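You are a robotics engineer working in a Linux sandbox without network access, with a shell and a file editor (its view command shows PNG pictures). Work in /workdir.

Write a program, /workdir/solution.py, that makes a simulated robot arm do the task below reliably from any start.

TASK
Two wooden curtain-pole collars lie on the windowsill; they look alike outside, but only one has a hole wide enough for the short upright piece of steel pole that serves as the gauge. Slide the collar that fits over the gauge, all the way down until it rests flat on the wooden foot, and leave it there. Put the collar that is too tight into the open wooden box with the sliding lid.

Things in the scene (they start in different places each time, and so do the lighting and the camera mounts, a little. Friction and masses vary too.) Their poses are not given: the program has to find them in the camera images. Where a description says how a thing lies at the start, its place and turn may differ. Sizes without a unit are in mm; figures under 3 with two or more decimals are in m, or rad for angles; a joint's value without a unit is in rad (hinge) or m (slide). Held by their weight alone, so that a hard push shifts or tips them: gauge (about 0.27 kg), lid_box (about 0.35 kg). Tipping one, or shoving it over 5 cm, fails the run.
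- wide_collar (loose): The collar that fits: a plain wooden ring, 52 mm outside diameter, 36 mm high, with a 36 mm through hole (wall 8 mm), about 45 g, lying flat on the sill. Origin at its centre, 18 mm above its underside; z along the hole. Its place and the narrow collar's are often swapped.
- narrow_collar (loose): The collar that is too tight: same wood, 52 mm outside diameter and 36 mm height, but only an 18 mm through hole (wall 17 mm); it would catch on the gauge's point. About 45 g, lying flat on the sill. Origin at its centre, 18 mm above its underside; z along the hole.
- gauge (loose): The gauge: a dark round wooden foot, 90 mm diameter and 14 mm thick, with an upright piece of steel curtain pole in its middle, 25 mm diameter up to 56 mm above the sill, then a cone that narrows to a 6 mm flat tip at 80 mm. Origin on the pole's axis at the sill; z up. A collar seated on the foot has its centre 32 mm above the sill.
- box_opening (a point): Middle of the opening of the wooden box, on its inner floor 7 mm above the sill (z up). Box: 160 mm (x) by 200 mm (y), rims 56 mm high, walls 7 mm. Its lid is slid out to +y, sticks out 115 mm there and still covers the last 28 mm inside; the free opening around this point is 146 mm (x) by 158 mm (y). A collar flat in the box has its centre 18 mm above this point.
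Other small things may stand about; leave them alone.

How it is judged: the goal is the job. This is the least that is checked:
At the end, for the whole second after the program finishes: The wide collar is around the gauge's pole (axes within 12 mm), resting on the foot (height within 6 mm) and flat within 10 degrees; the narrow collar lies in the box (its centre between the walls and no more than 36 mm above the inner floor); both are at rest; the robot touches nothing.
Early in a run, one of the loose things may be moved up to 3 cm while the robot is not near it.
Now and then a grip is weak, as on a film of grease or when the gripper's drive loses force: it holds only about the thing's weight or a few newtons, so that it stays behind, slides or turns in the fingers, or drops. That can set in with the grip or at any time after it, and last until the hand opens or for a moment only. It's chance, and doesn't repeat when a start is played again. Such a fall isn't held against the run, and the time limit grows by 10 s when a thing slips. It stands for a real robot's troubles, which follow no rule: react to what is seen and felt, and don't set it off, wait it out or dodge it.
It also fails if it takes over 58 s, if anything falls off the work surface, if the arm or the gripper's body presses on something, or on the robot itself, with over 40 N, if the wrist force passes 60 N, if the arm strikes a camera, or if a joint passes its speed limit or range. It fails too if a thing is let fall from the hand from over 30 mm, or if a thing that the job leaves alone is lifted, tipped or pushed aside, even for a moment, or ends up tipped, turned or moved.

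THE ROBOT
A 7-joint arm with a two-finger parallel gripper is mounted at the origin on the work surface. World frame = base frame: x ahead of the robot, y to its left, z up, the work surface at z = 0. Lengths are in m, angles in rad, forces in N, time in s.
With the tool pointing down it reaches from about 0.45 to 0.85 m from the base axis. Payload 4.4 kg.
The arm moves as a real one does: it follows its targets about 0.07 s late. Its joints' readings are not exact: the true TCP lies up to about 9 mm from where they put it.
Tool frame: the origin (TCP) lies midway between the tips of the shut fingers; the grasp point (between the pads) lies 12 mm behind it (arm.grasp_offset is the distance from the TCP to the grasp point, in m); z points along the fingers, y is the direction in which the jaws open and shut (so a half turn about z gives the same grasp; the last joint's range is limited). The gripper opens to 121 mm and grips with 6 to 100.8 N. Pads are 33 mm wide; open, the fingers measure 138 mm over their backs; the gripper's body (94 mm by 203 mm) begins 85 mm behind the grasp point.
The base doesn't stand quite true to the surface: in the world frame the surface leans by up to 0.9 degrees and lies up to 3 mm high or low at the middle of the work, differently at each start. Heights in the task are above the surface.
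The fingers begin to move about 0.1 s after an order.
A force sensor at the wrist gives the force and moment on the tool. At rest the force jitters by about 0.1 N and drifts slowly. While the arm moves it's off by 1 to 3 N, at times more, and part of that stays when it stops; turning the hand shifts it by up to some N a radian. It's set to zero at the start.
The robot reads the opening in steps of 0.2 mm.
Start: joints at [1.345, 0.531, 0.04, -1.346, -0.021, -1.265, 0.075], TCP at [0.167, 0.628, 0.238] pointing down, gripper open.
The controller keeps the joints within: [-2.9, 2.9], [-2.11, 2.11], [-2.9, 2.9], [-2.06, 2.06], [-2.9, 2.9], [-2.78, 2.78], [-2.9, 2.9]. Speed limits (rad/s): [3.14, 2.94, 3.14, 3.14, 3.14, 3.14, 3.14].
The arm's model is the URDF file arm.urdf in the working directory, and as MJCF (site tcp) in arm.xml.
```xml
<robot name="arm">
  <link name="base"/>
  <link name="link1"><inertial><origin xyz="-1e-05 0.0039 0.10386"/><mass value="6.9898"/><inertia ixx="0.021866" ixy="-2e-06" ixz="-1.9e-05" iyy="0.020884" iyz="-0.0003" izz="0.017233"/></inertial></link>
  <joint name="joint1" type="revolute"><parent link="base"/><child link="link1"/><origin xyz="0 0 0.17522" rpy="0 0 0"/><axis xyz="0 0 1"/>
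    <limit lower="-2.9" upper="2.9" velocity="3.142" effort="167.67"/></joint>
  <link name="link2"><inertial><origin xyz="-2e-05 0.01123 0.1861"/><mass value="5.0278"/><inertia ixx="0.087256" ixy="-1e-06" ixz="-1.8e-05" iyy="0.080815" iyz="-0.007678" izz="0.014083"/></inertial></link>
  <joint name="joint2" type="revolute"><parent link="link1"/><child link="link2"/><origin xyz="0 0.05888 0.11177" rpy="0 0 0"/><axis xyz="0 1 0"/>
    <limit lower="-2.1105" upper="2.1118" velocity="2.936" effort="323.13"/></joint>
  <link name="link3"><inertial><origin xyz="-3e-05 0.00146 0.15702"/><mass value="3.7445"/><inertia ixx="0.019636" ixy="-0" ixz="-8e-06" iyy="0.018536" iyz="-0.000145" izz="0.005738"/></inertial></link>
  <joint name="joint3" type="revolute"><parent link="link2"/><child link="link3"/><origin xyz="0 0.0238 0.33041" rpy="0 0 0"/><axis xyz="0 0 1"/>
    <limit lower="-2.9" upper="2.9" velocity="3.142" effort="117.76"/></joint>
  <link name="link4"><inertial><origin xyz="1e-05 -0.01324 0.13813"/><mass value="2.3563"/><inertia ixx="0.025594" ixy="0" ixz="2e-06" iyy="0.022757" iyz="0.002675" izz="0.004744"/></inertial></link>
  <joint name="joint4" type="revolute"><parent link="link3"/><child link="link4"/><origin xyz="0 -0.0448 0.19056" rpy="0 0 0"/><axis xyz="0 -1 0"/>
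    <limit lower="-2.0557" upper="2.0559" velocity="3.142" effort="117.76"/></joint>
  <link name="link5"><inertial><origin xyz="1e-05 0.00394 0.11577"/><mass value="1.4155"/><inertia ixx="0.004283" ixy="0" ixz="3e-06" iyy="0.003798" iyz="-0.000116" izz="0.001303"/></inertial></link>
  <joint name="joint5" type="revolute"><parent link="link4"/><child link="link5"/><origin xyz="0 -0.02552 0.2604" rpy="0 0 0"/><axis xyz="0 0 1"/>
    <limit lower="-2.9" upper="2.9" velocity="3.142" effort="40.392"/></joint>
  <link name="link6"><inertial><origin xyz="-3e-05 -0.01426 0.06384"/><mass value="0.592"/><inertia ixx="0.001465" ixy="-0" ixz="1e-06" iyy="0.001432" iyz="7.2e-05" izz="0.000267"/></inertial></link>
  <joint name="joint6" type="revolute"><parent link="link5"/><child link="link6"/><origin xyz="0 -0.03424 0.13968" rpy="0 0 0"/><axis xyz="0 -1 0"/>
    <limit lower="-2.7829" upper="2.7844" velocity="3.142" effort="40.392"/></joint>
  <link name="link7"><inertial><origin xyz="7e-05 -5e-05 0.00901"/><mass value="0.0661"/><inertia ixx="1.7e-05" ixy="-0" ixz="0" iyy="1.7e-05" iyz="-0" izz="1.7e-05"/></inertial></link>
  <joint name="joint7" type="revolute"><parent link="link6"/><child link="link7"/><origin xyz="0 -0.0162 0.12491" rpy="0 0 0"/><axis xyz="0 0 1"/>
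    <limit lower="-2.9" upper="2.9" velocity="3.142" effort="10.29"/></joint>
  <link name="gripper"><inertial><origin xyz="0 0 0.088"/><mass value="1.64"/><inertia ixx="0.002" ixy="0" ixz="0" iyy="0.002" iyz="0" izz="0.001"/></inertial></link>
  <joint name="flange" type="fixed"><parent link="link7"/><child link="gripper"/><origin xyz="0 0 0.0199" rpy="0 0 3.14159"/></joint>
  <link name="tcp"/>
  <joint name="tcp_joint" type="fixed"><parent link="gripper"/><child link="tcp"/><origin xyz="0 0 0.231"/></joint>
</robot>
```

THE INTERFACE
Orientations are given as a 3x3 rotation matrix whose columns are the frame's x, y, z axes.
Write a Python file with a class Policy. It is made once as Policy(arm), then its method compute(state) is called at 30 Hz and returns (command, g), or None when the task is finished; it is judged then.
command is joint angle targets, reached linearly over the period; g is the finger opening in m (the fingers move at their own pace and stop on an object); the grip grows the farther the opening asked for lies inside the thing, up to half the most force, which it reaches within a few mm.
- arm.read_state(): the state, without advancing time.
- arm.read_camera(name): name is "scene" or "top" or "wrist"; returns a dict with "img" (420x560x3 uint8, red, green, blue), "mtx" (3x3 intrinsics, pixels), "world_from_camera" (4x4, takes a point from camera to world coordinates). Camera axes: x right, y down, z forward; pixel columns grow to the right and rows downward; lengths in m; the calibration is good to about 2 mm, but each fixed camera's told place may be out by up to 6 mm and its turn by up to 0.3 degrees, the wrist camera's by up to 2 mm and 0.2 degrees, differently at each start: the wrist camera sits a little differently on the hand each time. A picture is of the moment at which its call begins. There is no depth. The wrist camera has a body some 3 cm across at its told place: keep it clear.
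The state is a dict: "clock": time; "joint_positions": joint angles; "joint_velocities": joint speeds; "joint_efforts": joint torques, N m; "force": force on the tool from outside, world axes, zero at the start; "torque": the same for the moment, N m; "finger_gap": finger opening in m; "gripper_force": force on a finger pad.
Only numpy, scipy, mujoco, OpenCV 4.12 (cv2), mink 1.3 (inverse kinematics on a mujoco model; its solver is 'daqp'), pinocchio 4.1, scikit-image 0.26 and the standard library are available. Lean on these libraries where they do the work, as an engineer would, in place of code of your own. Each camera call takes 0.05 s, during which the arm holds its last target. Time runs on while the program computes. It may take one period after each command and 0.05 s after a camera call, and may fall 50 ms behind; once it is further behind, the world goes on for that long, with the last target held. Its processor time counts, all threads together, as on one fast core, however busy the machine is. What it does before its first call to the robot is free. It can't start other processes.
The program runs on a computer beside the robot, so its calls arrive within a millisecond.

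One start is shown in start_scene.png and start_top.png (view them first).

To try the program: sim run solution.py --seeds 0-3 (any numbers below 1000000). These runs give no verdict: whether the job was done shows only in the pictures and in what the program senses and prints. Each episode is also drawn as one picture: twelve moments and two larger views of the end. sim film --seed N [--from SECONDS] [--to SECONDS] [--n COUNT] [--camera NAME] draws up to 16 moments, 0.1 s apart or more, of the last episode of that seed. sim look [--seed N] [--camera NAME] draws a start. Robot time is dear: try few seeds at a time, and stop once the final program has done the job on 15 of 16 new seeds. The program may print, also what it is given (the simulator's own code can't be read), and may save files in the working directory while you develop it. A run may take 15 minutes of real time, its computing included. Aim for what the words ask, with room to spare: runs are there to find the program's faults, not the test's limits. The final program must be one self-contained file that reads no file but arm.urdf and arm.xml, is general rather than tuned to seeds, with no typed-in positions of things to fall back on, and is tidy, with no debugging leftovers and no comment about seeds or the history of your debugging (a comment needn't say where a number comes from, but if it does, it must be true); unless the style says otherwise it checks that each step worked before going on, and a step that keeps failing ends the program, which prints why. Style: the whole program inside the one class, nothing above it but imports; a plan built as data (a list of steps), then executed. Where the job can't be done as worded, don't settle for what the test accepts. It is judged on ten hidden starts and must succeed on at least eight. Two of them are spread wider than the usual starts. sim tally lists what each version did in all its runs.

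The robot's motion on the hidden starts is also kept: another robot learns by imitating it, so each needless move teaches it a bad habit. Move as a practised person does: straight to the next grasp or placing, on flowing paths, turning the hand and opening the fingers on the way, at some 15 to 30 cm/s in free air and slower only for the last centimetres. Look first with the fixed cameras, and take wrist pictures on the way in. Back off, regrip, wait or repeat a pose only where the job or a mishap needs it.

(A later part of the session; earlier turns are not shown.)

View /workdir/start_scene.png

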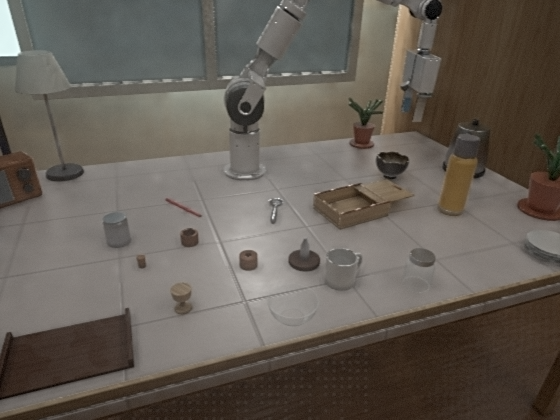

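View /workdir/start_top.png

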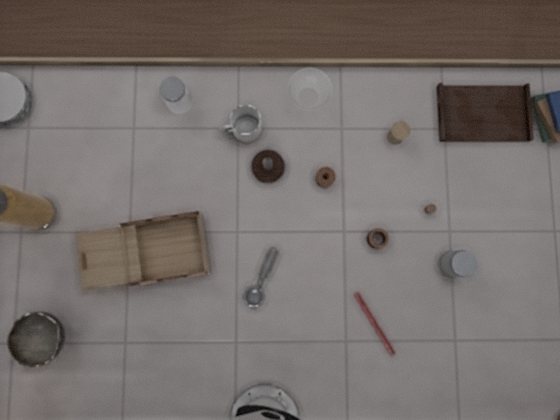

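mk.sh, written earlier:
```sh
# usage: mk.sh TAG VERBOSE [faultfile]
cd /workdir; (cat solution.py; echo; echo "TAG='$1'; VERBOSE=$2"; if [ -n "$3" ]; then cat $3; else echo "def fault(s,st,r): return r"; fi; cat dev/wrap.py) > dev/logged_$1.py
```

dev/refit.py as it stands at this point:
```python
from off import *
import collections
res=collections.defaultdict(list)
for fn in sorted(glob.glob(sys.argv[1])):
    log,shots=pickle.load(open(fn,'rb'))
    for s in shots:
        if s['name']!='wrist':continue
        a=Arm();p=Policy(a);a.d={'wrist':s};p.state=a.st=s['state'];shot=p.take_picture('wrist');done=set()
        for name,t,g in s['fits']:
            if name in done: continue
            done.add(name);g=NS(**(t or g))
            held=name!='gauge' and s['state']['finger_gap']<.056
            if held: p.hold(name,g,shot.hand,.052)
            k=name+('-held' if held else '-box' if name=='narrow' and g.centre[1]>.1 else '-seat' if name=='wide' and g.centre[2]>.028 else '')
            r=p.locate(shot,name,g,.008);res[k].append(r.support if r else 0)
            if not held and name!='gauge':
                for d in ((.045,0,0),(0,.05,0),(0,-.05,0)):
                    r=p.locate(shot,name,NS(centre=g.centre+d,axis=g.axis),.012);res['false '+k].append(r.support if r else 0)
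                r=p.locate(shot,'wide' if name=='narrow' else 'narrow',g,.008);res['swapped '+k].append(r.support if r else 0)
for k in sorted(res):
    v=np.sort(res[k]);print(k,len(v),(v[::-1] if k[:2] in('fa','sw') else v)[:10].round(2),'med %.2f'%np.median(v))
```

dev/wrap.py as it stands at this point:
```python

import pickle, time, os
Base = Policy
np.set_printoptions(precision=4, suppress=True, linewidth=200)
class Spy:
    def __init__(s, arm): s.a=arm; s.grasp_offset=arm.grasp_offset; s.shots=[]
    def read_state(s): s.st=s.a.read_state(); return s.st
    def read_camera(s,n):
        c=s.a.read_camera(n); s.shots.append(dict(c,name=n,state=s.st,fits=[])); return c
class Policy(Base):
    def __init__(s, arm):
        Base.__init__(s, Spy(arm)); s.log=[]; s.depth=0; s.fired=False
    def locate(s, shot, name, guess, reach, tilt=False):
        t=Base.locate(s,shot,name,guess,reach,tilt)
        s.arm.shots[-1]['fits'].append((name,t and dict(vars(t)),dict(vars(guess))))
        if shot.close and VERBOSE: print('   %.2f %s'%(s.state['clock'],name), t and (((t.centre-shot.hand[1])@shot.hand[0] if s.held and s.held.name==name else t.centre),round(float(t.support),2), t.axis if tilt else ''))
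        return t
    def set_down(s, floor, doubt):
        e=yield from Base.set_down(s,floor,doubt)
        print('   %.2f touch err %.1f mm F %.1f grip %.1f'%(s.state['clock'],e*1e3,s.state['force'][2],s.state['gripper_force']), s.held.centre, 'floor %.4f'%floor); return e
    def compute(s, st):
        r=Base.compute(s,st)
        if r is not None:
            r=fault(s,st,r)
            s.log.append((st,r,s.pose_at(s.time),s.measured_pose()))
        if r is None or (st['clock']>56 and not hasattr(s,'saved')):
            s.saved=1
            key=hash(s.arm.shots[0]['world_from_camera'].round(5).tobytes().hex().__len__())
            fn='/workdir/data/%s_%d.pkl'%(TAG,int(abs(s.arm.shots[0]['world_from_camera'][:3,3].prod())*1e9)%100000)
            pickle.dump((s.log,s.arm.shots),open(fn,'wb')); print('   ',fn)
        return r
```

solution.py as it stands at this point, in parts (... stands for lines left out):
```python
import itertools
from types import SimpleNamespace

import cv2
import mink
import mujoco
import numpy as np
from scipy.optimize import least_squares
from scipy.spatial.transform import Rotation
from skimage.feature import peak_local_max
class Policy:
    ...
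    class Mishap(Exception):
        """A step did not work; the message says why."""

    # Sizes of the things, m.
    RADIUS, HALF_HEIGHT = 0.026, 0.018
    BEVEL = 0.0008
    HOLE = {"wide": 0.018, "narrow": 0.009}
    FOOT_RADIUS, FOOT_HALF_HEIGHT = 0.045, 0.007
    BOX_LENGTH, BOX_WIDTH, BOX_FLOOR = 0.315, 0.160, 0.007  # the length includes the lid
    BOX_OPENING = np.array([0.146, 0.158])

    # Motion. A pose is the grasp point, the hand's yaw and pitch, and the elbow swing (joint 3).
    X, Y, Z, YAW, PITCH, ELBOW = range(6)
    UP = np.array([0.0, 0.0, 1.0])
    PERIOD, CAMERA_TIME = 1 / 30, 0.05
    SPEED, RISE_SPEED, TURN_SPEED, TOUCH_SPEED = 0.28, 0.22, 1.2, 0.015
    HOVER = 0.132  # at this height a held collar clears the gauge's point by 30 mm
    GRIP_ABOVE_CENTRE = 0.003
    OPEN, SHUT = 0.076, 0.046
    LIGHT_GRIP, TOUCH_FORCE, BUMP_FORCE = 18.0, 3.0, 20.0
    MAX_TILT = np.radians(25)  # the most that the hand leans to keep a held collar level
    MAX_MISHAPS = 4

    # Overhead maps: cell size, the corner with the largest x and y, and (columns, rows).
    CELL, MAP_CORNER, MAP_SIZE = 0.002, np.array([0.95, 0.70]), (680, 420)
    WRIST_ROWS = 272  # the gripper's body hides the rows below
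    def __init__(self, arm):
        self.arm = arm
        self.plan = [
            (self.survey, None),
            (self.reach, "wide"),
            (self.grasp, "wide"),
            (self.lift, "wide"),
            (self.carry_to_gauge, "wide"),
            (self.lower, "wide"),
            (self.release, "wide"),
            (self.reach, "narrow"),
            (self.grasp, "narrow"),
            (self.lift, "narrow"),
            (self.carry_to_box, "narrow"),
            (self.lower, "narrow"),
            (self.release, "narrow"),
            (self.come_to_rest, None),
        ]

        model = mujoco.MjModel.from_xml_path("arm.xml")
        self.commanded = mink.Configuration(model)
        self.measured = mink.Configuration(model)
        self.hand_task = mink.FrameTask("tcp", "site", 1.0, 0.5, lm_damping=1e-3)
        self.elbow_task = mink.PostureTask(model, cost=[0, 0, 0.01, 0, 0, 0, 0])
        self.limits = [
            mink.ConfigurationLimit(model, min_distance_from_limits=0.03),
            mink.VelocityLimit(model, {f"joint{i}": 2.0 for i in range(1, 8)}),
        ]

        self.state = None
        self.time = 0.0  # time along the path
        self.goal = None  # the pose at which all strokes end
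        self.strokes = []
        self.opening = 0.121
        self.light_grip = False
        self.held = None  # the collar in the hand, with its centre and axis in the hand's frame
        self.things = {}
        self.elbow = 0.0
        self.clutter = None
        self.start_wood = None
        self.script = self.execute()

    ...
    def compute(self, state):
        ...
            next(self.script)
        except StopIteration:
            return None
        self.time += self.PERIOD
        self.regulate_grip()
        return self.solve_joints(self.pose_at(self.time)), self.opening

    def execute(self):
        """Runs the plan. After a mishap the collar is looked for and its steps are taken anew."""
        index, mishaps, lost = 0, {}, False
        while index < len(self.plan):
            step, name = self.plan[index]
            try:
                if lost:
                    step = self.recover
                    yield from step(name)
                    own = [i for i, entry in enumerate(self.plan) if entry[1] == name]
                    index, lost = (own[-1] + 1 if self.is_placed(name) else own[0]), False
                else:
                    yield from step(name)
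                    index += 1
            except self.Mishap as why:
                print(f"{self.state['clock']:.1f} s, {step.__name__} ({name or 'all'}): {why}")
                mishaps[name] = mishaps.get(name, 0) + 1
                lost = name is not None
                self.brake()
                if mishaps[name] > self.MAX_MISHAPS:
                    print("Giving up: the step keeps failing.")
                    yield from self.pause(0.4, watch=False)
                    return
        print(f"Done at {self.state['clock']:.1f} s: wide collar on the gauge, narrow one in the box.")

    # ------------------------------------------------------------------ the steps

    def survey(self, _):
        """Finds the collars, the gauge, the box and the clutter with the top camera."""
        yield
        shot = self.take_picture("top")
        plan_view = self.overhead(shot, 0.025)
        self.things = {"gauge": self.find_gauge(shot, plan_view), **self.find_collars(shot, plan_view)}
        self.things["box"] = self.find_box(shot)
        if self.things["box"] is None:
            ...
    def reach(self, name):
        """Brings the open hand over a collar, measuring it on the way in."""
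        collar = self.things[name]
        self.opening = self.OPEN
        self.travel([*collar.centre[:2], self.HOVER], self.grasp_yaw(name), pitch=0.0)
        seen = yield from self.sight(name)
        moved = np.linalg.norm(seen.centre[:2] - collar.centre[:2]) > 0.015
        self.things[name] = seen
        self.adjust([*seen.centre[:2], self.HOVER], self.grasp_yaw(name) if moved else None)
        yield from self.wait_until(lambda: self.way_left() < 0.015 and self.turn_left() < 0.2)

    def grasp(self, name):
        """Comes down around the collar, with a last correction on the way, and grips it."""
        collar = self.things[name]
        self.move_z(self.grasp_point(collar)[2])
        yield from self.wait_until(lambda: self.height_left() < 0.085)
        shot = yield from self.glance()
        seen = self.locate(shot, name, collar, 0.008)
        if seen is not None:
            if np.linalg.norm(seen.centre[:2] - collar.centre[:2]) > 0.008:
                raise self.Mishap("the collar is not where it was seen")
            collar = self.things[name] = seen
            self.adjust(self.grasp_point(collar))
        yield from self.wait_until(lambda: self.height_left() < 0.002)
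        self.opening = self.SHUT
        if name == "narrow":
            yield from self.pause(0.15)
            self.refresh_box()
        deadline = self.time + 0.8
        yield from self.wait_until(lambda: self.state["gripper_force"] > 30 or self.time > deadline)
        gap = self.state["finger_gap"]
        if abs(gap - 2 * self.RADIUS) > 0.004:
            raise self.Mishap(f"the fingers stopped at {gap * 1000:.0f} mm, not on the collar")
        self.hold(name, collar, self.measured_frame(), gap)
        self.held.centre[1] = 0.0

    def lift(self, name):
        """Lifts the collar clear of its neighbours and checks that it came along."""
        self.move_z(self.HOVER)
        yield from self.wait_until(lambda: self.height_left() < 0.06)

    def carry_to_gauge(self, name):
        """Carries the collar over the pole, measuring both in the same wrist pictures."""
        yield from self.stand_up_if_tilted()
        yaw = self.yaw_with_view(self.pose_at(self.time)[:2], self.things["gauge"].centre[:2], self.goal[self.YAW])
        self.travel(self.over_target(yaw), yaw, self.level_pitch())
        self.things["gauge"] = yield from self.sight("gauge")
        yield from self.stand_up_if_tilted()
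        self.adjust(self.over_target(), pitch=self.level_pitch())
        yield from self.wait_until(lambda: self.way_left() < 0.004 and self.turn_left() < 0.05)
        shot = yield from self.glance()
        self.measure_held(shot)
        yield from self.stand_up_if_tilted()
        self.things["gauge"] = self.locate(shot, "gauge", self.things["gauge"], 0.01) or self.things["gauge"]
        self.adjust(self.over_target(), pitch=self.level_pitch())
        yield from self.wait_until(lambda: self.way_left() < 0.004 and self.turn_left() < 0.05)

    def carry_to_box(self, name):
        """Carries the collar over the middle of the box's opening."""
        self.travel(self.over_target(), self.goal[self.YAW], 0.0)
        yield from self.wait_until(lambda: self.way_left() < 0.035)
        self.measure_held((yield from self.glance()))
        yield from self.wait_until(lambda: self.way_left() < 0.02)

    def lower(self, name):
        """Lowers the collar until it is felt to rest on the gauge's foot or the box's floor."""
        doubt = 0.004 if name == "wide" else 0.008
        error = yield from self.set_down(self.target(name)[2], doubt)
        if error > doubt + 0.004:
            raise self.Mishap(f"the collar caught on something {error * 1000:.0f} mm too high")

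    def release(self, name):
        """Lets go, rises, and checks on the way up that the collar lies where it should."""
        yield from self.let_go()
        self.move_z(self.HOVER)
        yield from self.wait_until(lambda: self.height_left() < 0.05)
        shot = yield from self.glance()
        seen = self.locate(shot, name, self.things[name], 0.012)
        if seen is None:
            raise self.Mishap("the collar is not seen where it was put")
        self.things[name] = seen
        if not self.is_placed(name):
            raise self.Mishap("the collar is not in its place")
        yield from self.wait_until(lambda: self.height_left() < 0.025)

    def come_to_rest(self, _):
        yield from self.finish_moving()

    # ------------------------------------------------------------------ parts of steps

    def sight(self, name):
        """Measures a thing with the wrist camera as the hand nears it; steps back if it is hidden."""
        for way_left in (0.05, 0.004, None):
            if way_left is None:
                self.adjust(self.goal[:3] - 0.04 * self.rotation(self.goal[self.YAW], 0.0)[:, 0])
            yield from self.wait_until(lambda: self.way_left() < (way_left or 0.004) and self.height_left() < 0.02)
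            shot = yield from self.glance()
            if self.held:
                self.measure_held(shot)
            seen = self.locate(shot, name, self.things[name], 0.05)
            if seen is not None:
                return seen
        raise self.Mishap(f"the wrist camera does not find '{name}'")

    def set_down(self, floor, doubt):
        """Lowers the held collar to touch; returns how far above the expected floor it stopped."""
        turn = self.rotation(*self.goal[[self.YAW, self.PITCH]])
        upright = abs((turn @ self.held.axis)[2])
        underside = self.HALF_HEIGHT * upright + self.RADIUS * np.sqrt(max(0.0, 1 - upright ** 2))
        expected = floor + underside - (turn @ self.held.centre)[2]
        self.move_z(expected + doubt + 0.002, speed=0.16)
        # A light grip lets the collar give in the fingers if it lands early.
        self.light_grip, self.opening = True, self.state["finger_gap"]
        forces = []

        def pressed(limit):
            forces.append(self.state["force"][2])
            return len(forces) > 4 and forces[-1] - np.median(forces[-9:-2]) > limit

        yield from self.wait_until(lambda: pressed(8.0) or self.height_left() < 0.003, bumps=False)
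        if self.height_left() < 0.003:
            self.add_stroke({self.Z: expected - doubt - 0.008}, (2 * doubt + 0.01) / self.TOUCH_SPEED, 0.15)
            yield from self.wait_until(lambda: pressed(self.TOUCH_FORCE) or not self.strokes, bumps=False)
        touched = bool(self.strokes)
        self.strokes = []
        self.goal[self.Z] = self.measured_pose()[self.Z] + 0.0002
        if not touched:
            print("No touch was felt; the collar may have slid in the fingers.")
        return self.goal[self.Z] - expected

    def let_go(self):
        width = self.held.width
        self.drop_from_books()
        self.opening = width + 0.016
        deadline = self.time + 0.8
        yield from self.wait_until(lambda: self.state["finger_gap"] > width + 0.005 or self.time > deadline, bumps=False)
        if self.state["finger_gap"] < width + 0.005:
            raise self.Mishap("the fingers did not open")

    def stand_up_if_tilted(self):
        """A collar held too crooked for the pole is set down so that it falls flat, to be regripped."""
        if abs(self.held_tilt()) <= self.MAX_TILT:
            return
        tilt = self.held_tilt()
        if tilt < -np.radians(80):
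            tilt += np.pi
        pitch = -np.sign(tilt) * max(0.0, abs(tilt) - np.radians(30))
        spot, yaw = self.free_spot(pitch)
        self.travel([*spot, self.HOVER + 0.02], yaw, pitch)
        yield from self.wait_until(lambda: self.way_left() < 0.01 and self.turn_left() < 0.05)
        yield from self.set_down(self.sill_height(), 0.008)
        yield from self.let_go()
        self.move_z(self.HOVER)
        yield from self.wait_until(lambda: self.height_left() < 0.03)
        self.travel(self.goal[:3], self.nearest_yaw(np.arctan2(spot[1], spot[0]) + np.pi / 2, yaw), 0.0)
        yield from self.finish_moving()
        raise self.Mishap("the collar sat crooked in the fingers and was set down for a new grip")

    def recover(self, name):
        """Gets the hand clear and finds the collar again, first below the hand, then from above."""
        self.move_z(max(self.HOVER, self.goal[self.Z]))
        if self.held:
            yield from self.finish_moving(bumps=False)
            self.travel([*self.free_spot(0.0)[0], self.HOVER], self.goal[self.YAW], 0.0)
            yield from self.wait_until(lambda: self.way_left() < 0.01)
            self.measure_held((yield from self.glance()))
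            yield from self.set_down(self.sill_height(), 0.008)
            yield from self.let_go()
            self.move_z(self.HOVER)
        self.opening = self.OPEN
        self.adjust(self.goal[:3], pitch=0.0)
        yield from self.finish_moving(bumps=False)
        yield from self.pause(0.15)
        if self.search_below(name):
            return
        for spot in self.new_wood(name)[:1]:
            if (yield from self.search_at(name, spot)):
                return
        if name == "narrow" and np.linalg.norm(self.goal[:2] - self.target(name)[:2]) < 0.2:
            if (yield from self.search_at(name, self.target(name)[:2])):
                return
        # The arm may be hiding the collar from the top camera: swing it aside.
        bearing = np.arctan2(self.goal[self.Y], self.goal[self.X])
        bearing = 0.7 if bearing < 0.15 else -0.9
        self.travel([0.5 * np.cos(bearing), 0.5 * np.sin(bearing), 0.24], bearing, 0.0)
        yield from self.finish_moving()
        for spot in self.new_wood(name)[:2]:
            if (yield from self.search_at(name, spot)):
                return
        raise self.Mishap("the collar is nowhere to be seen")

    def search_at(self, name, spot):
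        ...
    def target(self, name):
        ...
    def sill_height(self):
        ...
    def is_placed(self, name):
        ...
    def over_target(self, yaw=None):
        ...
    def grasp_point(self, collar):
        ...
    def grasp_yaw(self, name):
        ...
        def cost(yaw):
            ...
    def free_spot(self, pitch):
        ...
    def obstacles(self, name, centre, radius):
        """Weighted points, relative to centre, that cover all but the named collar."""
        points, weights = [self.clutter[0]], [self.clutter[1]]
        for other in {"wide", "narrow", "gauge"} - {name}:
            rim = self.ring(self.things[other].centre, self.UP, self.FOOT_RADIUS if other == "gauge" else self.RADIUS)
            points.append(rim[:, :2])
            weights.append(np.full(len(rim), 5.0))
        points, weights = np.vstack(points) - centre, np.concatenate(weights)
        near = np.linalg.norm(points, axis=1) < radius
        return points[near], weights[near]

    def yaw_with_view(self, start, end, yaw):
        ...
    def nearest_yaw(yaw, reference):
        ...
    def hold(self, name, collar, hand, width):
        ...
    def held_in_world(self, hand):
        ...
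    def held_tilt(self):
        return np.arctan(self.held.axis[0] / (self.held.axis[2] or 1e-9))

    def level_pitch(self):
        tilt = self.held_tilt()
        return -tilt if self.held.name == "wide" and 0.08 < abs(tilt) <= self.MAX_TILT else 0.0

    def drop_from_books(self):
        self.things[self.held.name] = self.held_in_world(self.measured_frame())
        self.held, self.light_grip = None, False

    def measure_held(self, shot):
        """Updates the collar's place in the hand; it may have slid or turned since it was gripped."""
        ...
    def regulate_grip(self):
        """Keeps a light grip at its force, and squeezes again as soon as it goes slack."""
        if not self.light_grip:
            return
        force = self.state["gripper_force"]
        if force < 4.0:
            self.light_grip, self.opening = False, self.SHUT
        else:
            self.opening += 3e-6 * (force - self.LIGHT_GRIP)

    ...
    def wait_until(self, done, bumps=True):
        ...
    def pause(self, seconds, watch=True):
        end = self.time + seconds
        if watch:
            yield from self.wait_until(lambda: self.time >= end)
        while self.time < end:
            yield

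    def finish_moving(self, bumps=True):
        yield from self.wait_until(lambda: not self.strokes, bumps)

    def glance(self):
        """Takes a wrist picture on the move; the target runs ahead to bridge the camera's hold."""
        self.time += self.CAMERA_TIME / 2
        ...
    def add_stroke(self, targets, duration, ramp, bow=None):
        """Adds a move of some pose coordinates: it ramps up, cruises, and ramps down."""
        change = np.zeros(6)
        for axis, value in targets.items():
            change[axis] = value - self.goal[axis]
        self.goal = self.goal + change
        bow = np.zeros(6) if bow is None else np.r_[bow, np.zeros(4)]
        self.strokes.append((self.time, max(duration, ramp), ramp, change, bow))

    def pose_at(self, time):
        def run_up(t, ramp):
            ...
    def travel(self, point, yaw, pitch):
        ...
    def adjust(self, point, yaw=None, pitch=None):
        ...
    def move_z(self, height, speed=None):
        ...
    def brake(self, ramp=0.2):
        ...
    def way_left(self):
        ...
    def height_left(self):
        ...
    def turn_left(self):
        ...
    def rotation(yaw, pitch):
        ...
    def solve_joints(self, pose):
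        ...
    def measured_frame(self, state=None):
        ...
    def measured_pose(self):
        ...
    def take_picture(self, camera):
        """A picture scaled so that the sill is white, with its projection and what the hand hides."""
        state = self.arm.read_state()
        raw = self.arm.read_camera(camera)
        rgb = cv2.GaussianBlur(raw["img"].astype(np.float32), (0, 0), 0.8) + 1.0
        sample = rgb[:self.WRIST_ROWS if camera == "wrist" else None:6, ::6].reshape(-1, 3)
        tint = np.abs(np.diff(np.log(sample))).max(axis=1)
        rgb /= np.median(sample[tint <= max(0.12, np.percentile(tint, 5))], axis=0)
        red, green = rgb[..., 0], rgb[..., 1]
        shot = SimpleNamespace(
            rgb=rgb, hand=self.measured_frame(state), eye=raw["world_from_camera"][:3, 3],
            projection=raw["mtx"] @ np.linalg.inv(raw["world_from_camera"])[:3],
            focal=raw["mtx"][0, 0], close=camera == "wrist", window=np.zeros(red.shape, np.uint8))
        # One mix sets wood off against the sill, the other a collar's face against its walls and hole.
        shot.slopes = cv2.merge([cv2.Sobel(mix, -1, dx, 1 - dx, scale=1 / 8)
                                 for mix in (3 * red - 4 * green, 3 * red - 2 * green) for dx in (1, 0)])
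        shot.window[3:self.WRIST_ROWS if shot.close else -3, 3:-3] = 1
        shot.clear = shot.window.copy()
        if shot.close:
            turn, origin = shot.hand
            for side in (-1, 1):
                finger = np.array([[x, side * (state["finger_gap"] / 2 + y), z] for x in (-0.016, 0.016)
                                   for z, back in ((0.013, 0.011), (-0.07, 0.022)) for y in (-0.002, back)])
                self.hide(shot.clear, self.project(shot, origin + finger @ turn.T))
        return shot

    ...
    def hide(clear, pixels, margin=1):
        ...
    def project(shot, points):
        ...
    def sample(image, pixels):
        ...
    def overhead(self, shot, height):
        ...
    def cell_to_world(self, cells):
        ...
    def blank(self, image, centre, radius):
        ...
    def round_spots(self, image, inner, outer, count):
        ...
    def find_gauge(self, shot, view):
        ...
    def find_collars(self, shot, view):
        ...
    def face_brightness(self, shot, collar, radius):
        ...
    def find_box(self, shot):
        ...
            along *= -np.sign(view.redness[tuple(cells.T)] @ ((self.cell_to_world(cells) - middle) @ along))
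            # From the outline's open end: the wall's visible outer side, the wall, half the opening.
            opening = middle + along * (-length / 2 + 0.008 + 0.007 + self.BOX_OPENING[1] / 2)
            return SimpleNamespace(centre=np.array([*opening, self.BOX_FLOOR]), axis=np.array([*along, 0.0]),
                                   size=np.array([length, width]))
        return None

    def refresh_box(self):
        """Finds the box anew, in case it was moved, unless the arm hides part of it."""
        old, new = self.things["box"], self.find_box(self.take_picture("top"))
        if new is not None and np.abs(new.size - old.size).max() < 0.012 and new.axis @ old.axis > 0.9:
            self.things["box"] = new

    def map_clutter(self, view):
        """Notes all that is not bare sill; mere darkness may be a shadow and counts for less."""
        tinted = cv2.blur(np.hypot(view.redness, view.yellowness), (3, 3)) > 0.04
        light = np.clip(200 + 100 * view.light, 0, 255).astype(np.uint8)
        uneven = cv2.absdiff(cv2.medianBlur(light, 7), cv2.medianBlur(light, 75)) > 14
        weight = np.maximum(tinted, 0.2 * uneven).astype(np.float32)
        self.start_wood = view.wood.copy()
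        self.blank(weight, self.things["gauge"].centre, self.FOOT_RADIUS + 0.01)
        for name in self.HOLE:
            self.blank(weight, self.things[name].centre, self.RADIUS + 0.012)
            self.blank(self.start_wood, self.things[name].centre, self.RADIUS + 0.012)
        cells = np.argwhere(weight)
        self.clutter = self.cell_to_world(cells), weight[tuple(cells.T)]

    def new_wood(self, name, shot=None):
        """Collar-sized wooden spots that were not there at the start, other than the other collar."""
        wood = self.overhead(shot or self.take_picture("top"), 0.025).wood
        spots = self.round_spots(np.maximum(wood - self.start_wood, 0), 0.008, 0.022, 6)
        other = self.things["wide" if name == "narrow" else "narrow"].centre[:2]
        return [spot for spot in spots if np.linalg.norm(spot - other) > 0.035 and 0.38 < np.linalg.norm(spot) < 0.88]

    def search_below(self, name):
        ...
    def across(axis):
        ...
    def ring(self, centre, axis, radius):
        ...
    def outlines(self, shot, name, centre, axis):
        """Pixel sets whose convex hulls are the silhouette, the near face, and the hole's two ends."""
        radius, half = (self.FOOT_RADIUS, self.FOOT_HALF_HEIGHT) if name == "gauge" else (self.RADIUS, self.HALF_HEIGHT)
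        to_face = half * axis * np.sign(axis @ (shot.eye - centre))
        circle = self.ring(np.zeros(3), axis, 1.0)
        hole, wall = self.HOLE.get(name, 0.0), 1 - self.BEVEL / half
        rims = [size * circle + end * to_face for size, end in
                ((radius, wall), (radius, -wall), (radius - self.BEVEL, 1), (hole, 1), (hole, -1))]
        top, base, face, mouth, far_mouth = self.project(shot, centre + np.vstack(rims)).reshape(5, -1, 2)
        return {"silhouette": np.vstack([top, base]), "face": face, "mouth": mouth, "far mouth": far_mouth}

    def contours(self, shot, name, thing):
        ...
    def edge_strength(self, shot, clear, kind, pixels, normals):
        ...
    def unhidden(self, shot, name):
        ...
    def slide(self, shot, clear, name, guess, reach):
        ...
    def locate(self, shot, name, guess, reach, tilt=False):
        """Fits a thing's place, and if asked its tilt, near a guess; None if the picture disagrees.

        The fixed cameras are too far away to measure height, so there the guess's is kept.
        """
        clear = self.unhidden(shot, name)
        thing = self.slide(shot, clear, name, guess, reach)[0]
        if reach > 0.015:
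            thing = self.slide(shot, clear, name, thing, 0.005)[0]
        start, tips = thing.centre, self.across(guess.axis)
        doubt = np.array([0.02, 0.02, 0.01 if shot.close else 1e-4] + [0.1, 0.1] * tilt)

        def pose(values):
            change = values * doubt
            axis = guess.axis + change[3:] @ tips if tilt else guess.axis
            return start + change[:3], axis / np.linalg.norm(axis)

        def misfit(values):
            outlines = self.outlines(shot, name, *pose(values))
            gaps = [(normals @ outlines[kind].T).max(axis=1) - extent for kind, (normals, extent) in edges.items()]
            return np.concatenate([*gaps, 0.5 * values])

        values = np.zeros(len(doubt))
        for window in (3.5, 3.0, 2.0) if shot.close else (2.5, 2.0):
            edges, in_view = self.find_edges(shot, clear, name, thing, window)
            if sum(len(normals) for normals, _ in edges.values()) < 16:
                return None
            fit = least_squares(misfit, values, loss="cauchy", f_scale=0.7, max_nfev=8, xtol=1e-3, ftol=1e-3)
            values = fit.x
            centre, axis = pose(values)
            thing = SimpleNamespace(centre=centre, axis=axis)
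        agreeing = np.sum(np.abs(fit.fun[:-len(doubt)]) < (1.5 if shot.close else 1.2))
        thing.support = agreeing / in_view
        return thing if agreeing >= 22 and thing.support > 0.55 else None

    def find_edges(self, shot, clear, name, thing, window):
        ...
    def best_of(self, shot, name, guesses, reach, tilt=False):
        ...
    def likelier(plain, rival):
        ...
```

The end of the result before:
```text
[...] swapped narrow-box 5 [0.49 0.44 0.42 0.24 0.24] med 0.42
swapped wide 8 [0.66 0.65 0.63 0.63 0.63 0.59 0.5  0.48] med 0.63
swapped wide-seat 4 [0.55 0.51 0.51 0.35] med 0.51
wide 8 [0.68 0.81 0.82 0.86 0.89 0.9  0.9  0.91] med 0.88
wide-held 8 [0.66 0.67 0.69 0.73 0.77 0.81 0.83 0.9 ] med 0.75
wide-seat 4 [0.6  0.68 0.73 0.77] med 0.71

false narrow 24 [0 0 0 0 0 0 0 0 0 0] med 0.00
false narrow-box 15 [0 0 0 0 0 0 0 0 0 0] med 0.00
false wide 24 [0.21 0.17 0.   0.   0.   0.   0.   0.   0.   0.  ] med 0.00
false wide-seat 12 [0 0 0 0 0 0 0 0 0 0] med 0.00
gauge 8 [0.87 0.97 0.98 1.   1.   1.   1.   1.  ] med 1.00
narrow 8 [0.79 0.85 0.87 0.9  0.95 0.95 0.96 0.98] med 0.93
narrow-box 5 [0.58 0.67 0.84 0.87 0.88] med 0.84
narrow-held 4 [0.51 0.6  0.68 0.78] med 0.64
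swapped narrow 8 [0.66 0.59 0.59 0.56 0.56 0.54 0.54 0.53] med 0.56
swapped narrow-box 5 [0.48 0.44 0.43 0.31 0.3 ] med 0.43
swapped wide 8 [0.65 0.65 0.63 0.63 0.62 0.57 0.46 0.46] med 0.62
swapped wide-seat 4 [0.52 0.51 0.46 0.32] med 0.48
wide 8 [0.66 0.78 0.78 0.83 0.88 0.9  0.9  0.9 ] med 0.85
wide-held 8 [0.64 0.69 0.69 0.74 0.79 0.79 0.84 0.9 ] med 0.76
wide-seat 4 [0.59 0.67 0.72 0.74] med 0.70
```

```bash
cd /workdir; python3 - <<'E'
s=open('solution.py').read()
def rep(a,b):
    global s
    assert s.count(a)==1,(s.count(a),a)
    s=s.replace(a,b)
def between(a,b,new):
    global s
    i=s.index(a);j=s.index(b,i);s=s[:i]+new+s[j:]
rep('red, green = rgb[..., 0], rgb[..., 1]','red, green, blue = cv2.split(rgb)')
rep('(3 * red - 4 * green, ','(3 * red - 5 * green + blue, ')
rep('thing.support > 0.55 else','thing.support > (0.45 if shot.close and reach < 0.015 else 0.55) else')
rep('1.2, 0.015','1.2, 0.013')
rep('''    FOOT_RADIUS,''','''    OTHER = {"wide": "narrow", "narrow": "wide"}
    FOOT_RADIUS,''')
rep('self.things["wide" if name == "narrow" else "narrow"]','self.things[self.OTHER[name]]')
rep('for other in {"wide", "narrow", "gauge"} - {name}:','for other in (self.OTHER[name], "gauge"):')
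between('    def execute','    # ------------------------------------------------------------------ the steps','''    def execute(self):
        """Runs the plan. After a mishap it goes on from the step that fits where the collar now is."""
        index, mishaps, upset = 0, collections.Counter(), False
        while index < len(self.plan):
            step, name = self.plan[index]
            try:
                if not upset:
                    yield from step(name)
                    index += 1
                elif self.held:
                    index = self.plan.index((self.lift, name))
                else:
                    step = self.recover
                    yield from step(name)
                    placed = self.is_placed(name)
                    index = self.plan.index((self.release, name)) + 1 if placed else self.plan.index((self.reach, name))
                upset = False
            except self.Mishap as why:
                print(f"{self.state['clock']:.1f} s, {step.__name__} {name or ''}: {why}")
                mishaps[name] += 1
                upset = name is not None
                self.brake()
                if mishaps[name] > self.MAX_MISHAPS:
                    print("Giving up: the step keeps failing.")
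                    while self.strokes:
                        yield
                    return
        print(f"Done at {self.state['clock']:.1f} s: the wide collar is on the gauge, the narrow one in the box.")

''')
rep('import itertools','import collections\nimport itertools')
between('''        self.opening = self.SHUT
        if name == "narrow":''','    def carry_to_box','''        self.opening = self.SHUT
        yield from self.pause(0.1)
        self.refresh("gauge" if name == "wide" else "box")
        if not (yield from self.gripped()):
            print("The grip feels slack; gripping again.")
            self.opening = 2 * self.RADIUS + 0.008
            yield from self.pause(0.3)
            self.opening = self.SHUT
            if not (yield from self.gripped()):
                raise self.Mishap("the fingers get no grip")
        gap = self.state["finger_gap"]
        if abs(gap - 2 * self.RADIUS) > 0.004:
            raise self.Mishap(f"the fingers stopped at {gap * 1000:.0f} mm, not across the collar")
        self.hold(name, collar, self.measured_frame(), gap)
        self.held.centre[1] = 0.0

    def lift(self, _):
        """Lifts the collar clear of its neighbours, feeling that it comes along."""
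        self.opening, self.eased_at = self.SHUT, None
        on_pole = np.linalg.norm((self.goal[:3] - self.things["gauge"].centre)[:2]) < 0.07
        self.move_z(self.HOVER)
        yield from self.wait_until(lambda: self.height_left() < (0.02 if on_pole else 0.06), bumps=False)

    def carry_to_gauge(self, _):
        """Carries the collar over the pole, measuring both in the same wrist picture."""
        yield from self.stand_up_if_tilted()
        yaw = self.yaw_with_view(self.goal[:2], self.things["gauge"].centre[:2], self.goal[self.YAW])
        self.travel(self.over_target(yaw), yaw, self.level_pitch())
        self.things["gauge"] = yield from self.sight("gauge")
        yield from self.stand_up_if_tilted()
        self.adjust(self.over_target(), pitch=self.level_pitch())
        yield from self.wait_until(lambda: self.way_left() < 0.012 and self.turn_left() < 0.05)

''')
between('    def carry_to_box','    def release','''    def carry_to_box(self, _):
        """Carries the collar over the middle of the box's opening."""
        self.travel(self.over_target(), self.goal[self.YAW], 0.0)
        yield from self.wait_until(lambda: self.way_left() < 0.025)

    def lower(self, name):
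        """Lowers the collar, with a last look on the way, until it is felt to rest in its place."""
        doubt = 0.004 if name == "wide" else 0.007
        self.start_down(self.target(name)[2], doubt)
        yield from self.pause(0.2)
        shot = yield from self.glance()
        self.measure_held(shot)
        if name == "wide":
            self.things["gauge"] = self.locate(shot, "gauge", self.things["gauge"], 0.01) or self.things["gauge"]
            point = np.array([*self.over_target()[:2], self.goal[self.Z]])
            if np.linalg.norm(point - self.goal[:3]) > 0.008 or abs(self.held_tilt() + self.goal[self.PITCH]) > 0.2:
                raise self.Mishap("the collar is no longer in line with the pole")
            self.adjust(point)
        error = yield from self.touch_down(self.target(name)[2], doubt)
        if error > doubt + 0.006:
            raise self.Mishap(f"the collar caught on something {error * 1000:.0f} mm too high")

''')
rep('''        yield from self.let_go()
        self.move_z(self.HOVER)
        yield from self.wait_until(lambda: self.height_left() < 0.05)
''','''        yield from self.let_go()
        if name == "wide":
            self.refresh("narrow")
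        self.move_z(self.HOVER)
        yield from self.wait_until(lambda: self.height_left() < 0.05)
''')
between('    def sight(','    def let_go','''    def sight(self, name):
        """Measures a thing with the wrist camera as the hand nears it; steps back if it stays hidden."""
        ahead = self.rotation(self.goal[self.YAW], 0.0)[:, 0]

        def in_view(distance):
            to_go = (self.goal - self.pose_at(self.time))[:3]
            return self.way_left() < distance and to_go @ ahead > -0.015 and self.height_left() < 0.03

        for distance, step_back in ((0.09, 0.0), (0.004, 0.0), (0.004, 0.04)):
            self.adjust(self.goal[:3] - step_back * ahead)
            yield from self.wait_until(lambda: in_view(distance))
            shot = yield from self.glance()
            if self.held:
                self.measure_held(shot)
            seen = self.locate(shot, name, self.things[name], 0.05)
            if seen is not None and not self.is_other_collar(shot, name, seen):
                return seen
        raise self.Mishap(f"the wrist camera does not find '{name}'")

    def gripped(self):
        deadline = self.time + 0.6
        yield from self.wait_until(lambda: self.state["gripper_force"] > self.SLACK_GRIP or self.time > deadline)
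        yield
        return self.state["gripper_force"] > self.SLACK_GRIP

    def resting_height(self, floor):
        """The grasp point's height at which the held collar would touch the given floor."""
        turn = self.rotation(*self.goal[[self.YAW, self.PITCH]])
        upright = abs((turn @ self.held.axis)[2])
        underside = self.HALF_HEIGHT * upright + self.RADIUS * np.sqrt(max(0.0, 1 - upright ** 2))
        return floor + underside - (turn @ self.held.centre)[2]

    def start_down(self, floor, doubt):
        """Heads for just above a floor, with a light grip that lets the collar give if it lands early."""
        self.move_z(self.resting_height(floor) + doubt + 0.003, speed=0.15)
        self.opening, self.eased_at = self.state["finger_gap"], self.time

    def touch_down(self, floor, doubt):
        """Ends the descent slowly at first touch; returns how far above the expected floor that was."""
        expected, forces = self.resting_height(floor), []
        self.adjust(np.array([*self.goal[:2], expected + doubt + 0.003]))

        def pressed(limit):
            forces.append(self.state["force"][2])
            return len(forces) > 4 and forces[-1] - np.median(forces[-9:-2]) > limit

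        yield from self.wait_until(lambda: pressed(8.0) or self.height_left() < 0.006, bumps=False)
        if self.height_left() < 0.006:
            self.add_stroke({self.Z: expected - doubt - 0.008}, (2 * doubt + 0.011) / self.TOUCH_SPEED, 0.15)
            yield from self.wait_until(lambda: pressed(self.TOUCH_FORCE) or not self.strokes, bumps=False)
        if not self.strokes:
            raise self.Mishap("nothing was felt under the collar")
        self.strokes = []
        self.goal[self.Z] = self.measured_pose()[self.Z] + 0.0002
        return self.goal[self.Z] - expected

''')
rep('''        yield from self.set_down(self.sill_height(), 0.008)
        yield from self.let_go()
        self.move_z(self.HOVER)
        yield from self.wait_until(lambda: self.height_left() < 0.03)
''','''        self.start_down(self.sill_height(), 0.008)
        yield from self.touch_down(self.sill_height(), 0.008)
        yield from self.let_go()
        self.move_z(self.HOVER)
        yield from self.wait_until(lambda: self.height_left() < 0.03)
''')
between('''        if self.held:
            yield from self.finish_moving(bumps=False)''','        self.opening = self.OPEN\n        self.adjust','')
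rep('''        self.light_grip = False
''','''        self.eased_at = None  # when the grip was eased to a light one
''')
rep('self.held, self.light_grip = None, False','self.held = self.eased_at = None')
between('        if not self.light_grip:','            self.opening += 3e-6','''        if self.eased_at is None or self.time < self.eased_at + 0.25:
            return
        force = self.state["gripper_force"]
        if force < self.SLACK_GRIP:
            self.opening, self.eased_at = self.SHUT, None
        else:
''')
rep('LIGHT_GRIP, TOUCH_FORCE, BUMP_FORCE = 18.0, 3.0, 20.0','LIGHT_GRIP, SLACK_GRIP, TOUCH_FORCE, BUMP_FORCE = 18.0, 3.0, 3.5, 20.0')
between('    def pause','    def finish_moving','''    def pause(self, seconds):
        end = self.time + seconds
        yield from self.wait_until(lambda: self.time >= end)

''')
between('    def refresh_box','    def map_clutter','''    def refresh(self, name):
        """Finds a thing anew from above, in case it was moved, unless the arm hides part of it."""
        old, shot = self.things[name], self.take_picture("top")
        if name == "box":
            new = self.find_box(shot)
            whole = new is not None and np.abs(new.size - old.size).max() < 0.012 and new.axis @ old.axis > 0.9
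        else:
            new = self.locate(shot, "gauge" if name == "gauge" else "plain", old, 0.035)
            whole = new is not None and new.support > 0.7
        if whole:
            self.things[name] = new

    def is_other_collar(self, shot, name, seen):
        """Whether the hole of a collar seen from close by shows it to be the other one; notes that."""
        if name not in self.OTHER:
            return False
        other = self.locate(shot, self.OTHER[name], seen, 0.003)
        if self.likelier(seen, other) is seen:
            return False
        self.things[self.OTHER[name]] = other
        return True

''')
rep('''        if seen is not None:
            self.things[name] = seen
        return seen is not None
''','''        if seen is None or seen.support < 0.5 or self.is_other_collar(shot, name, seen):
            return False
        self.things[name] = seen
        return True
''')
rep('''        self.goal = self.goal + change
''','''        if not change.any():
            return
        self.goal = self.goal + change
''')
s=s.replace('drop_from_books','forget_grip')
open('solution.py','w').write(s)
w=open('dev/wrap.py').read().replace('set_down','touch_down')
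w=w.replace("        if r is not None:\n","""        if r is not None:
            weak=s.held is not None and s.opening==s.SHUT and st['gripper_force']<25
            if weak and not getattr(s,'w',0): print('   %.2f weak grip %.1f N'%(st['clock'],st['gripper_force']))
            s.w=weak
""")
open('dev/wrap.py','w').write(w)
E
sh dev/mk.sh b 1; sim run dev/logged_b.py --seeds 4-9
```

```text
seed 4: ran (18.72 s, 0.33 s of it while the program computed)
  peaks (forces smoothed over 0.04 s; joint_speed as a share of its limit): {'wrist_N': 14.15, 'joint_speed': 0.21}
  printed:
       3.78 wide (array([ 0.602 , -0.2651,  0.0191]), 0.81, '')
       3.78 narrow (array([ 0.602 , -0.2651,  0.0186]), 0.56, '')
       4.33 wide (array([ 0.6016, -0.2643,  0.021 ]), 0.73, '')
       6.73 wide (array([-0.0006,  0.0008,  0.003 ]), 0.77, '')
       6.73 gauge (array([0.5504, 0.0678, 0.004 ]), 0.97, '')
       7.28 wide (array([-0.0008,  0.001 ,  0.0039]), 0.75, '')
       7.28 gauge (array([0.5512, 0.0652, 0.0088]), 1.0, '')
       8.53 touch err -0.3 mm F 18.2 grip 18.1 [-0.0008  0.001   0.0033] floor 0.0158
       9.18 wide (array([0.5516, 0.0654, 0.0351]), 0.73, '')
       10.00 narrow (array([ 0.5206, -0.1536,  0.0197]), 0.91, '')
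       10.00 wide (array([ 0.5204, -0.1544,  0.0178]), 0.5, '')
       10.62 narrow (array([ 0.5206, -0.1534,  0.0194]), 0.86, '')
       13.95 narrow None
       13.95 narrow None
       13.95 narrow None
       13.95 narrow None
       15.53 touch err -1.0 mm F 10.2 grip 18.1 [-0.0003  0.      0.0035] floor 0.0088
       16.17 narrow None
    16.2 s, release narrow: the collar is not seen where it was put
       17.15 narrow (array([0.4854, 0.3207, 0.0258]), 0.64, '')
       17.15 narrow None
       17.15 narrow None
       17.15 narrow (array([0.4851, 0.3208, 0.0249]), 0.63, array([ 0.0096, -0.0111,  0.9999]))
       17.15 narrow None
       17.15 narrow None
       17.15 narrow None
       17.15 narrow None
       17.15 narrow None
       17.15 wide None
    Done at 17.1 s: the wide collar is on the gauge, the narrow one in the box.
        /workdir/data/b_197.pkl
seed 5: ran (20.22 s, 0.1 s of it while the program computed)
  peaks (forces smoothed over 0.04 s; joint_speed as a share of its limit): {'wrist_N': 41.25, 'joint_speed': 0.42}
  printed:
       3.58 wide (array([ 0.6692, -0.1912,  0.0121]), 0.72, '')
       3.58 narrow (array([ 0.6692, -0.1916,  0.0104]), 0.47, '')
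       4.27 wide (array([ 0.6672, -0.1898,  0.0122]), 0.79, '')
    The grip feels slack; gripping again.
       6.30 wide (array([0.0002, 0.0021, 0.0016]), 0.68, '')
       6.30 gauge None
       7.02 wide (array([ 0.0007,  0.0014, -0.0019]), 0.71, '')
       7.02 gauge (array([ 0.6193, -0.1053,  0.0027]), 1.0, '')
       7.33 wide (array([0.0003, 0.0019, 0.0007]), 0.68, '')
       7.33 gauge (array([ 0.6193, -0.1054,  0.0027]), 0.97, '')
       8.28 touch err 4.6 mm F 3.1 grip 17.8 [ 0.0003  0.0019 -0.0019] floor 0.0097
       8.97 wide (array([ 0.62  , -0.1044,  0.0311]), 0.66, '')
       9.92 narrow (array([ 0.4795, -0.24  ,  0.0101]), 0.87, '')
       9.92 wide (array([ 0.4808, -0.2398,  0.0124]), 0.52, '')
       10.37 narrow (array([ 0.479 , -0.2394,  0.0092]), 0.82, '')
    10.8 s, grasp narrow: the hand bumped into something
       11.92 narrow (array([ 0.4787, -0.2393,  0.006 ]), 0.84, '')
       11.92 wide (array([ 0.4784, -0.2393,  0.0049]), 0.49, '')
       12.00 narrow (array([ 0.479 , -0.2394,  0.0073]), 0.83, '')
       12.00 wide (array([ 0.4795, -0.2395,  0.0084]), 0.48, '')
       12.75 narrow (array([ 0.4791, -0.239 ,  0.0103]), 0.83, '')
    The grip feels slack; gripping again.
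       16.52 narrow (array([-0.0001,  0.0017,  0.0003]), 0.81, '')
       17.87 touch err 2.1 mm F 14.6 grip 18.7 [-0.0001  0.0017  0.0033] floor 0.0027
       18.53 narrow (array([0.3903, 0.2232, 0.027 ]), 0.88, '')
    Done at 18.9 s: the wide collar is on the gauge, the narrow one in the box.
        /workdir/data/b_89235.pkl
seed 6: ran (16.95 s, 0.1 s of it while the program computed)
  peaks (forces smoothed over 0.04 s; joint_speed as a share of its limit): {'wrist_N': 25.05, 'joint_speed': 0.29}
  printed:
       3.25 wide (array([ 0.6164, -0.094 ,  0.0182]), 0.87, '')
       3.25 narrow (array([ 0.6164, -0.0939,  0.0183]), 0.91, '')
       3.83 wide (array([ 0.6151, -0.0933,  0.0201]), 0.9, '')
       4.73 weak grip 16.1 N
       5.60 wide (array([-0.0018,  0.0014,  0.0054]), 0.78, '')
       5.60 gauge (array([ 0.4623, -0.027 ,  0.0042]), 0.83, '')
       6.12 weak grip 0.8 N
       6.15 wide (array([-0.0015,  0.0013,  0.004 ]), 0.65, '')
       6.15 gauge (array([ 0.4663, -0.0273,  0.0126]), 0.97, '')
       7.57 touch err -2.7 mm F 23.9 grip 50.4 [-0.0015  0.0013  0.0034] floor 0.0196
       8.25 wide (array([ 0.467 , -0.0265,  0.036 ]), 0.72, '')
       9.13 narrow (array([ 0.4738, -0.1991,  0.0215]), 0.93, '')
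       9.13 wide (array([ 0.4737, -0.1994,  0.0188]), 0.55, '')
       9.52 narrow (array([ 0.4731, -0.1992,  0.0204]), 0.95, '')
       12.98 narrow (array([-0.0008,  0.0012, -0.0002]), 0.74, '')
       14.63 touch err -1.9 mm F 9.8 grip 18.0 [-0.0008  0.0012  0.0035] floor 0.0126
       15.27 narrow (array([0.6132, 0.2905, 0.0318]), 0.84, '')
    Done at 15.7 s: the wide collar is on the gauge, the narrow one in the box.
        /workdir/data/b_55895.pkl
seed 7: ran (17.85 s, 0.1 s of it while the program computed)
  peaks (forces smoothed over 0.04 s; joint_speed as a share of its limit): {'wrist_N': 12.85, 'joint_speed': 0.19}
  printed:
       3.68 wide (array([ 0.6071, -0.251 ,  0.018 ]), 0.85, '')
       3.68 narrow (array([ 0.6072, -0.2507,  0.018 ]), 0.58, '')
       4.33 wide (array([ 0.6061, -0.2501,  0.0183]), 0.83, '')
       6.80 wide (array([0.0003, 0.0003, 0.0002]), 0.9, '')
       6.80 gauge (array([0.6513, 0.1127, 0.0135]), 1.0, '')
       7.35 wide (array([0.0003, 0.0006, 0.0009]), 0.87, '')
       7.35 gauge (array([0.6511, 0.1119, 0.0132]), 1.0, '')
       8.67 touch err -1.2 mm F 14.6 grip 19.0 [0.0003 0.0006 0.0034] floor 0.0202
       9.32 wide (array([0.6511, 0.1118, 0.0396]), 0.69, '')
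       10.33 narrow (array([ 0.5169, -0.1266,  0.0177]), 0.88, '')
       10.33 wide (array([ 0.5172, -0.1261,  0.019 ]), 0.57, '')
       10.98 narrow (array([ 0.5174, -0.1262,  0.0176]), 0.79, '')
       13.95 narrow (array([0.0005, 0.0005, 0.0002]), 0.72, '')
       15.53 touch err -1.0 mm F 10.0 grip 18.6 [0.0005 0.0005 0.0036] floor 0.0132
       16.17 narrow (array([0.56  , 0.2508, 0.0313]), 0.74, '')
    Done at 16.6 s: the wide collar is on the gauge, the narrow one in the box.
        /workdir/data/b_77291.pkl
seed 8: ran (17.86 s, 0.07 s of it while the program computed)
  peaks (forces smoothed over 0.04 s; joint_speed as a share of its limit): {'wrist_N': 20.71, 'joint_speed': 0.25}
  printed:
       3.83 wide (array([ 0.5246, -0.2952,  0.0194]), 0.9, '')
       3.83 narrow (array([ 0.5246, -0.2957,  0.0178]), 0.55, '')
       4.41 wide (array([ 0.5245, -0.2943,  0.0181]), 0.8, '')
       6.44 wide (array([-0.0004, -0.0001,  0.0009]), 0.83, '')
       6.44 gauge (array([ 0.4469, -0.0608,  0.005 ]), 1.0, '')
       7.03 wide (array([-0.0001,  0.0002, -0.0001]), 0.88, '')
       7.03 gauge (array([ 0.4477, -0.0626,  0.0076]), 1.0, '')
       8.38 touch err -1.7 mm F 21.5 grip 18.0 [-0.0001  0.0002  0.0037] floor 0.0146
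       9.06 wide (array([ 0.4473, -0.0629,  0.0328]), 0.84, '')
       10.07 narrow (array([ 0.4059, -0.3268,  0.0167]), 0.93, '')
       10.07 wide (array([ 0.406 , -0.327 ,  0.0162]), 0.61, '')
       10.69 narrow (array([ 0.4068, -0.3247,  0.0196]), 0.86, '')
       14.06 narrow (array([-0.0013,  0.0003,  0.0011]), 0.61, '')
       15.54 touch err 0.2 mm F 4.9 grip 18.0 [-0.0013  0.0003  0.0034] floor 0.0076
       16.18 narrow (array([0.5577, 0.1475, 0.0269]), 0.81, '')
    Done at 16.6 s: the wide collar is on the gauge, the narrow one in the box.
        /workdir/data/b_69942.pkl
seed 9: ran (18.16 s, 0.07 s of it while the program computed)
  peaks (forces smoothed over 0.04 s; joint_speed as a share of its limit): {'wrist_N': 21.32, 'joint_speed': 0.21}
  printed:
       3.19 wide (array([ 0.528 , -0.1306,  0.0193]), 0.83, '')
       3.19 narrow (array([ 0.5281, -0.1307,  0.0184]), 0.58, '')
       3.77 wide (array([ 0.5275, -0.1295,  0.0188]), 0.79, '')
       5.31 weak grip 9.0 N
       5.44 wide (array([-0.0013,  0.0018,  0.0052]), 0.86, '')
       5.44 gauge (array([0.5139, 0.0278, 0.0018]), 1.0, '')
       6.09 wide (array([-0.0006,  0.0016,  0.002 ]), 0.81, '')
       6.09 gauge (array([0.5144, 0.0241, 0.0062]), 1.0, '')
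       7.21 touch err 1.5 mm F 22.7 grip 18.0 [-0.0006  0.0016  0.0036] floor 0.0132
       7.86 wide (array([0.5144, 0.0239, 0.0333]), 0.71, '')
       9.38 narrow (array([ 0.4154, -0.386 ,  0.0195]), 0.84, '')
       9.38 wide (array([ 0.4158, -0.3857,  0.0204]), 0.55, '')
       9.99 narrow (array([ 0.4164, -0.3837,  0.021 ]), 0.89, '')
       14.22 narrow (array([0.    , 0.0014, 0.0001]), 0.56, '')
       15.81 touch err -0.9 mm F 10.5 grip 18.0 [0.     0.0014 0.0035] floor 0.0062
       16.48 narrow (array([0.5812, 0.3192, 0.0308]), 0.5, '')
    Done at 16.9 s: the wide collar is on the gauge, the narrow one in the box.
        /workdir/data/b_10243.pkl
seed 4 drawn, picture: /workdir/pics/film_37_4.png
seed 5 drawn, picture: /workdir/pics/film_37_5.png
seed 6 drawn, picture: /workdir/pics/film_37_6.png
seed 7 drawn, picture: /workdir/pics/film_37_7.png
seed 8 drawn, picture: /workdir/pics/film_37_8.png
seed 9 drawn, picture: /workdir/pics/film_37_9.png
6 run
```

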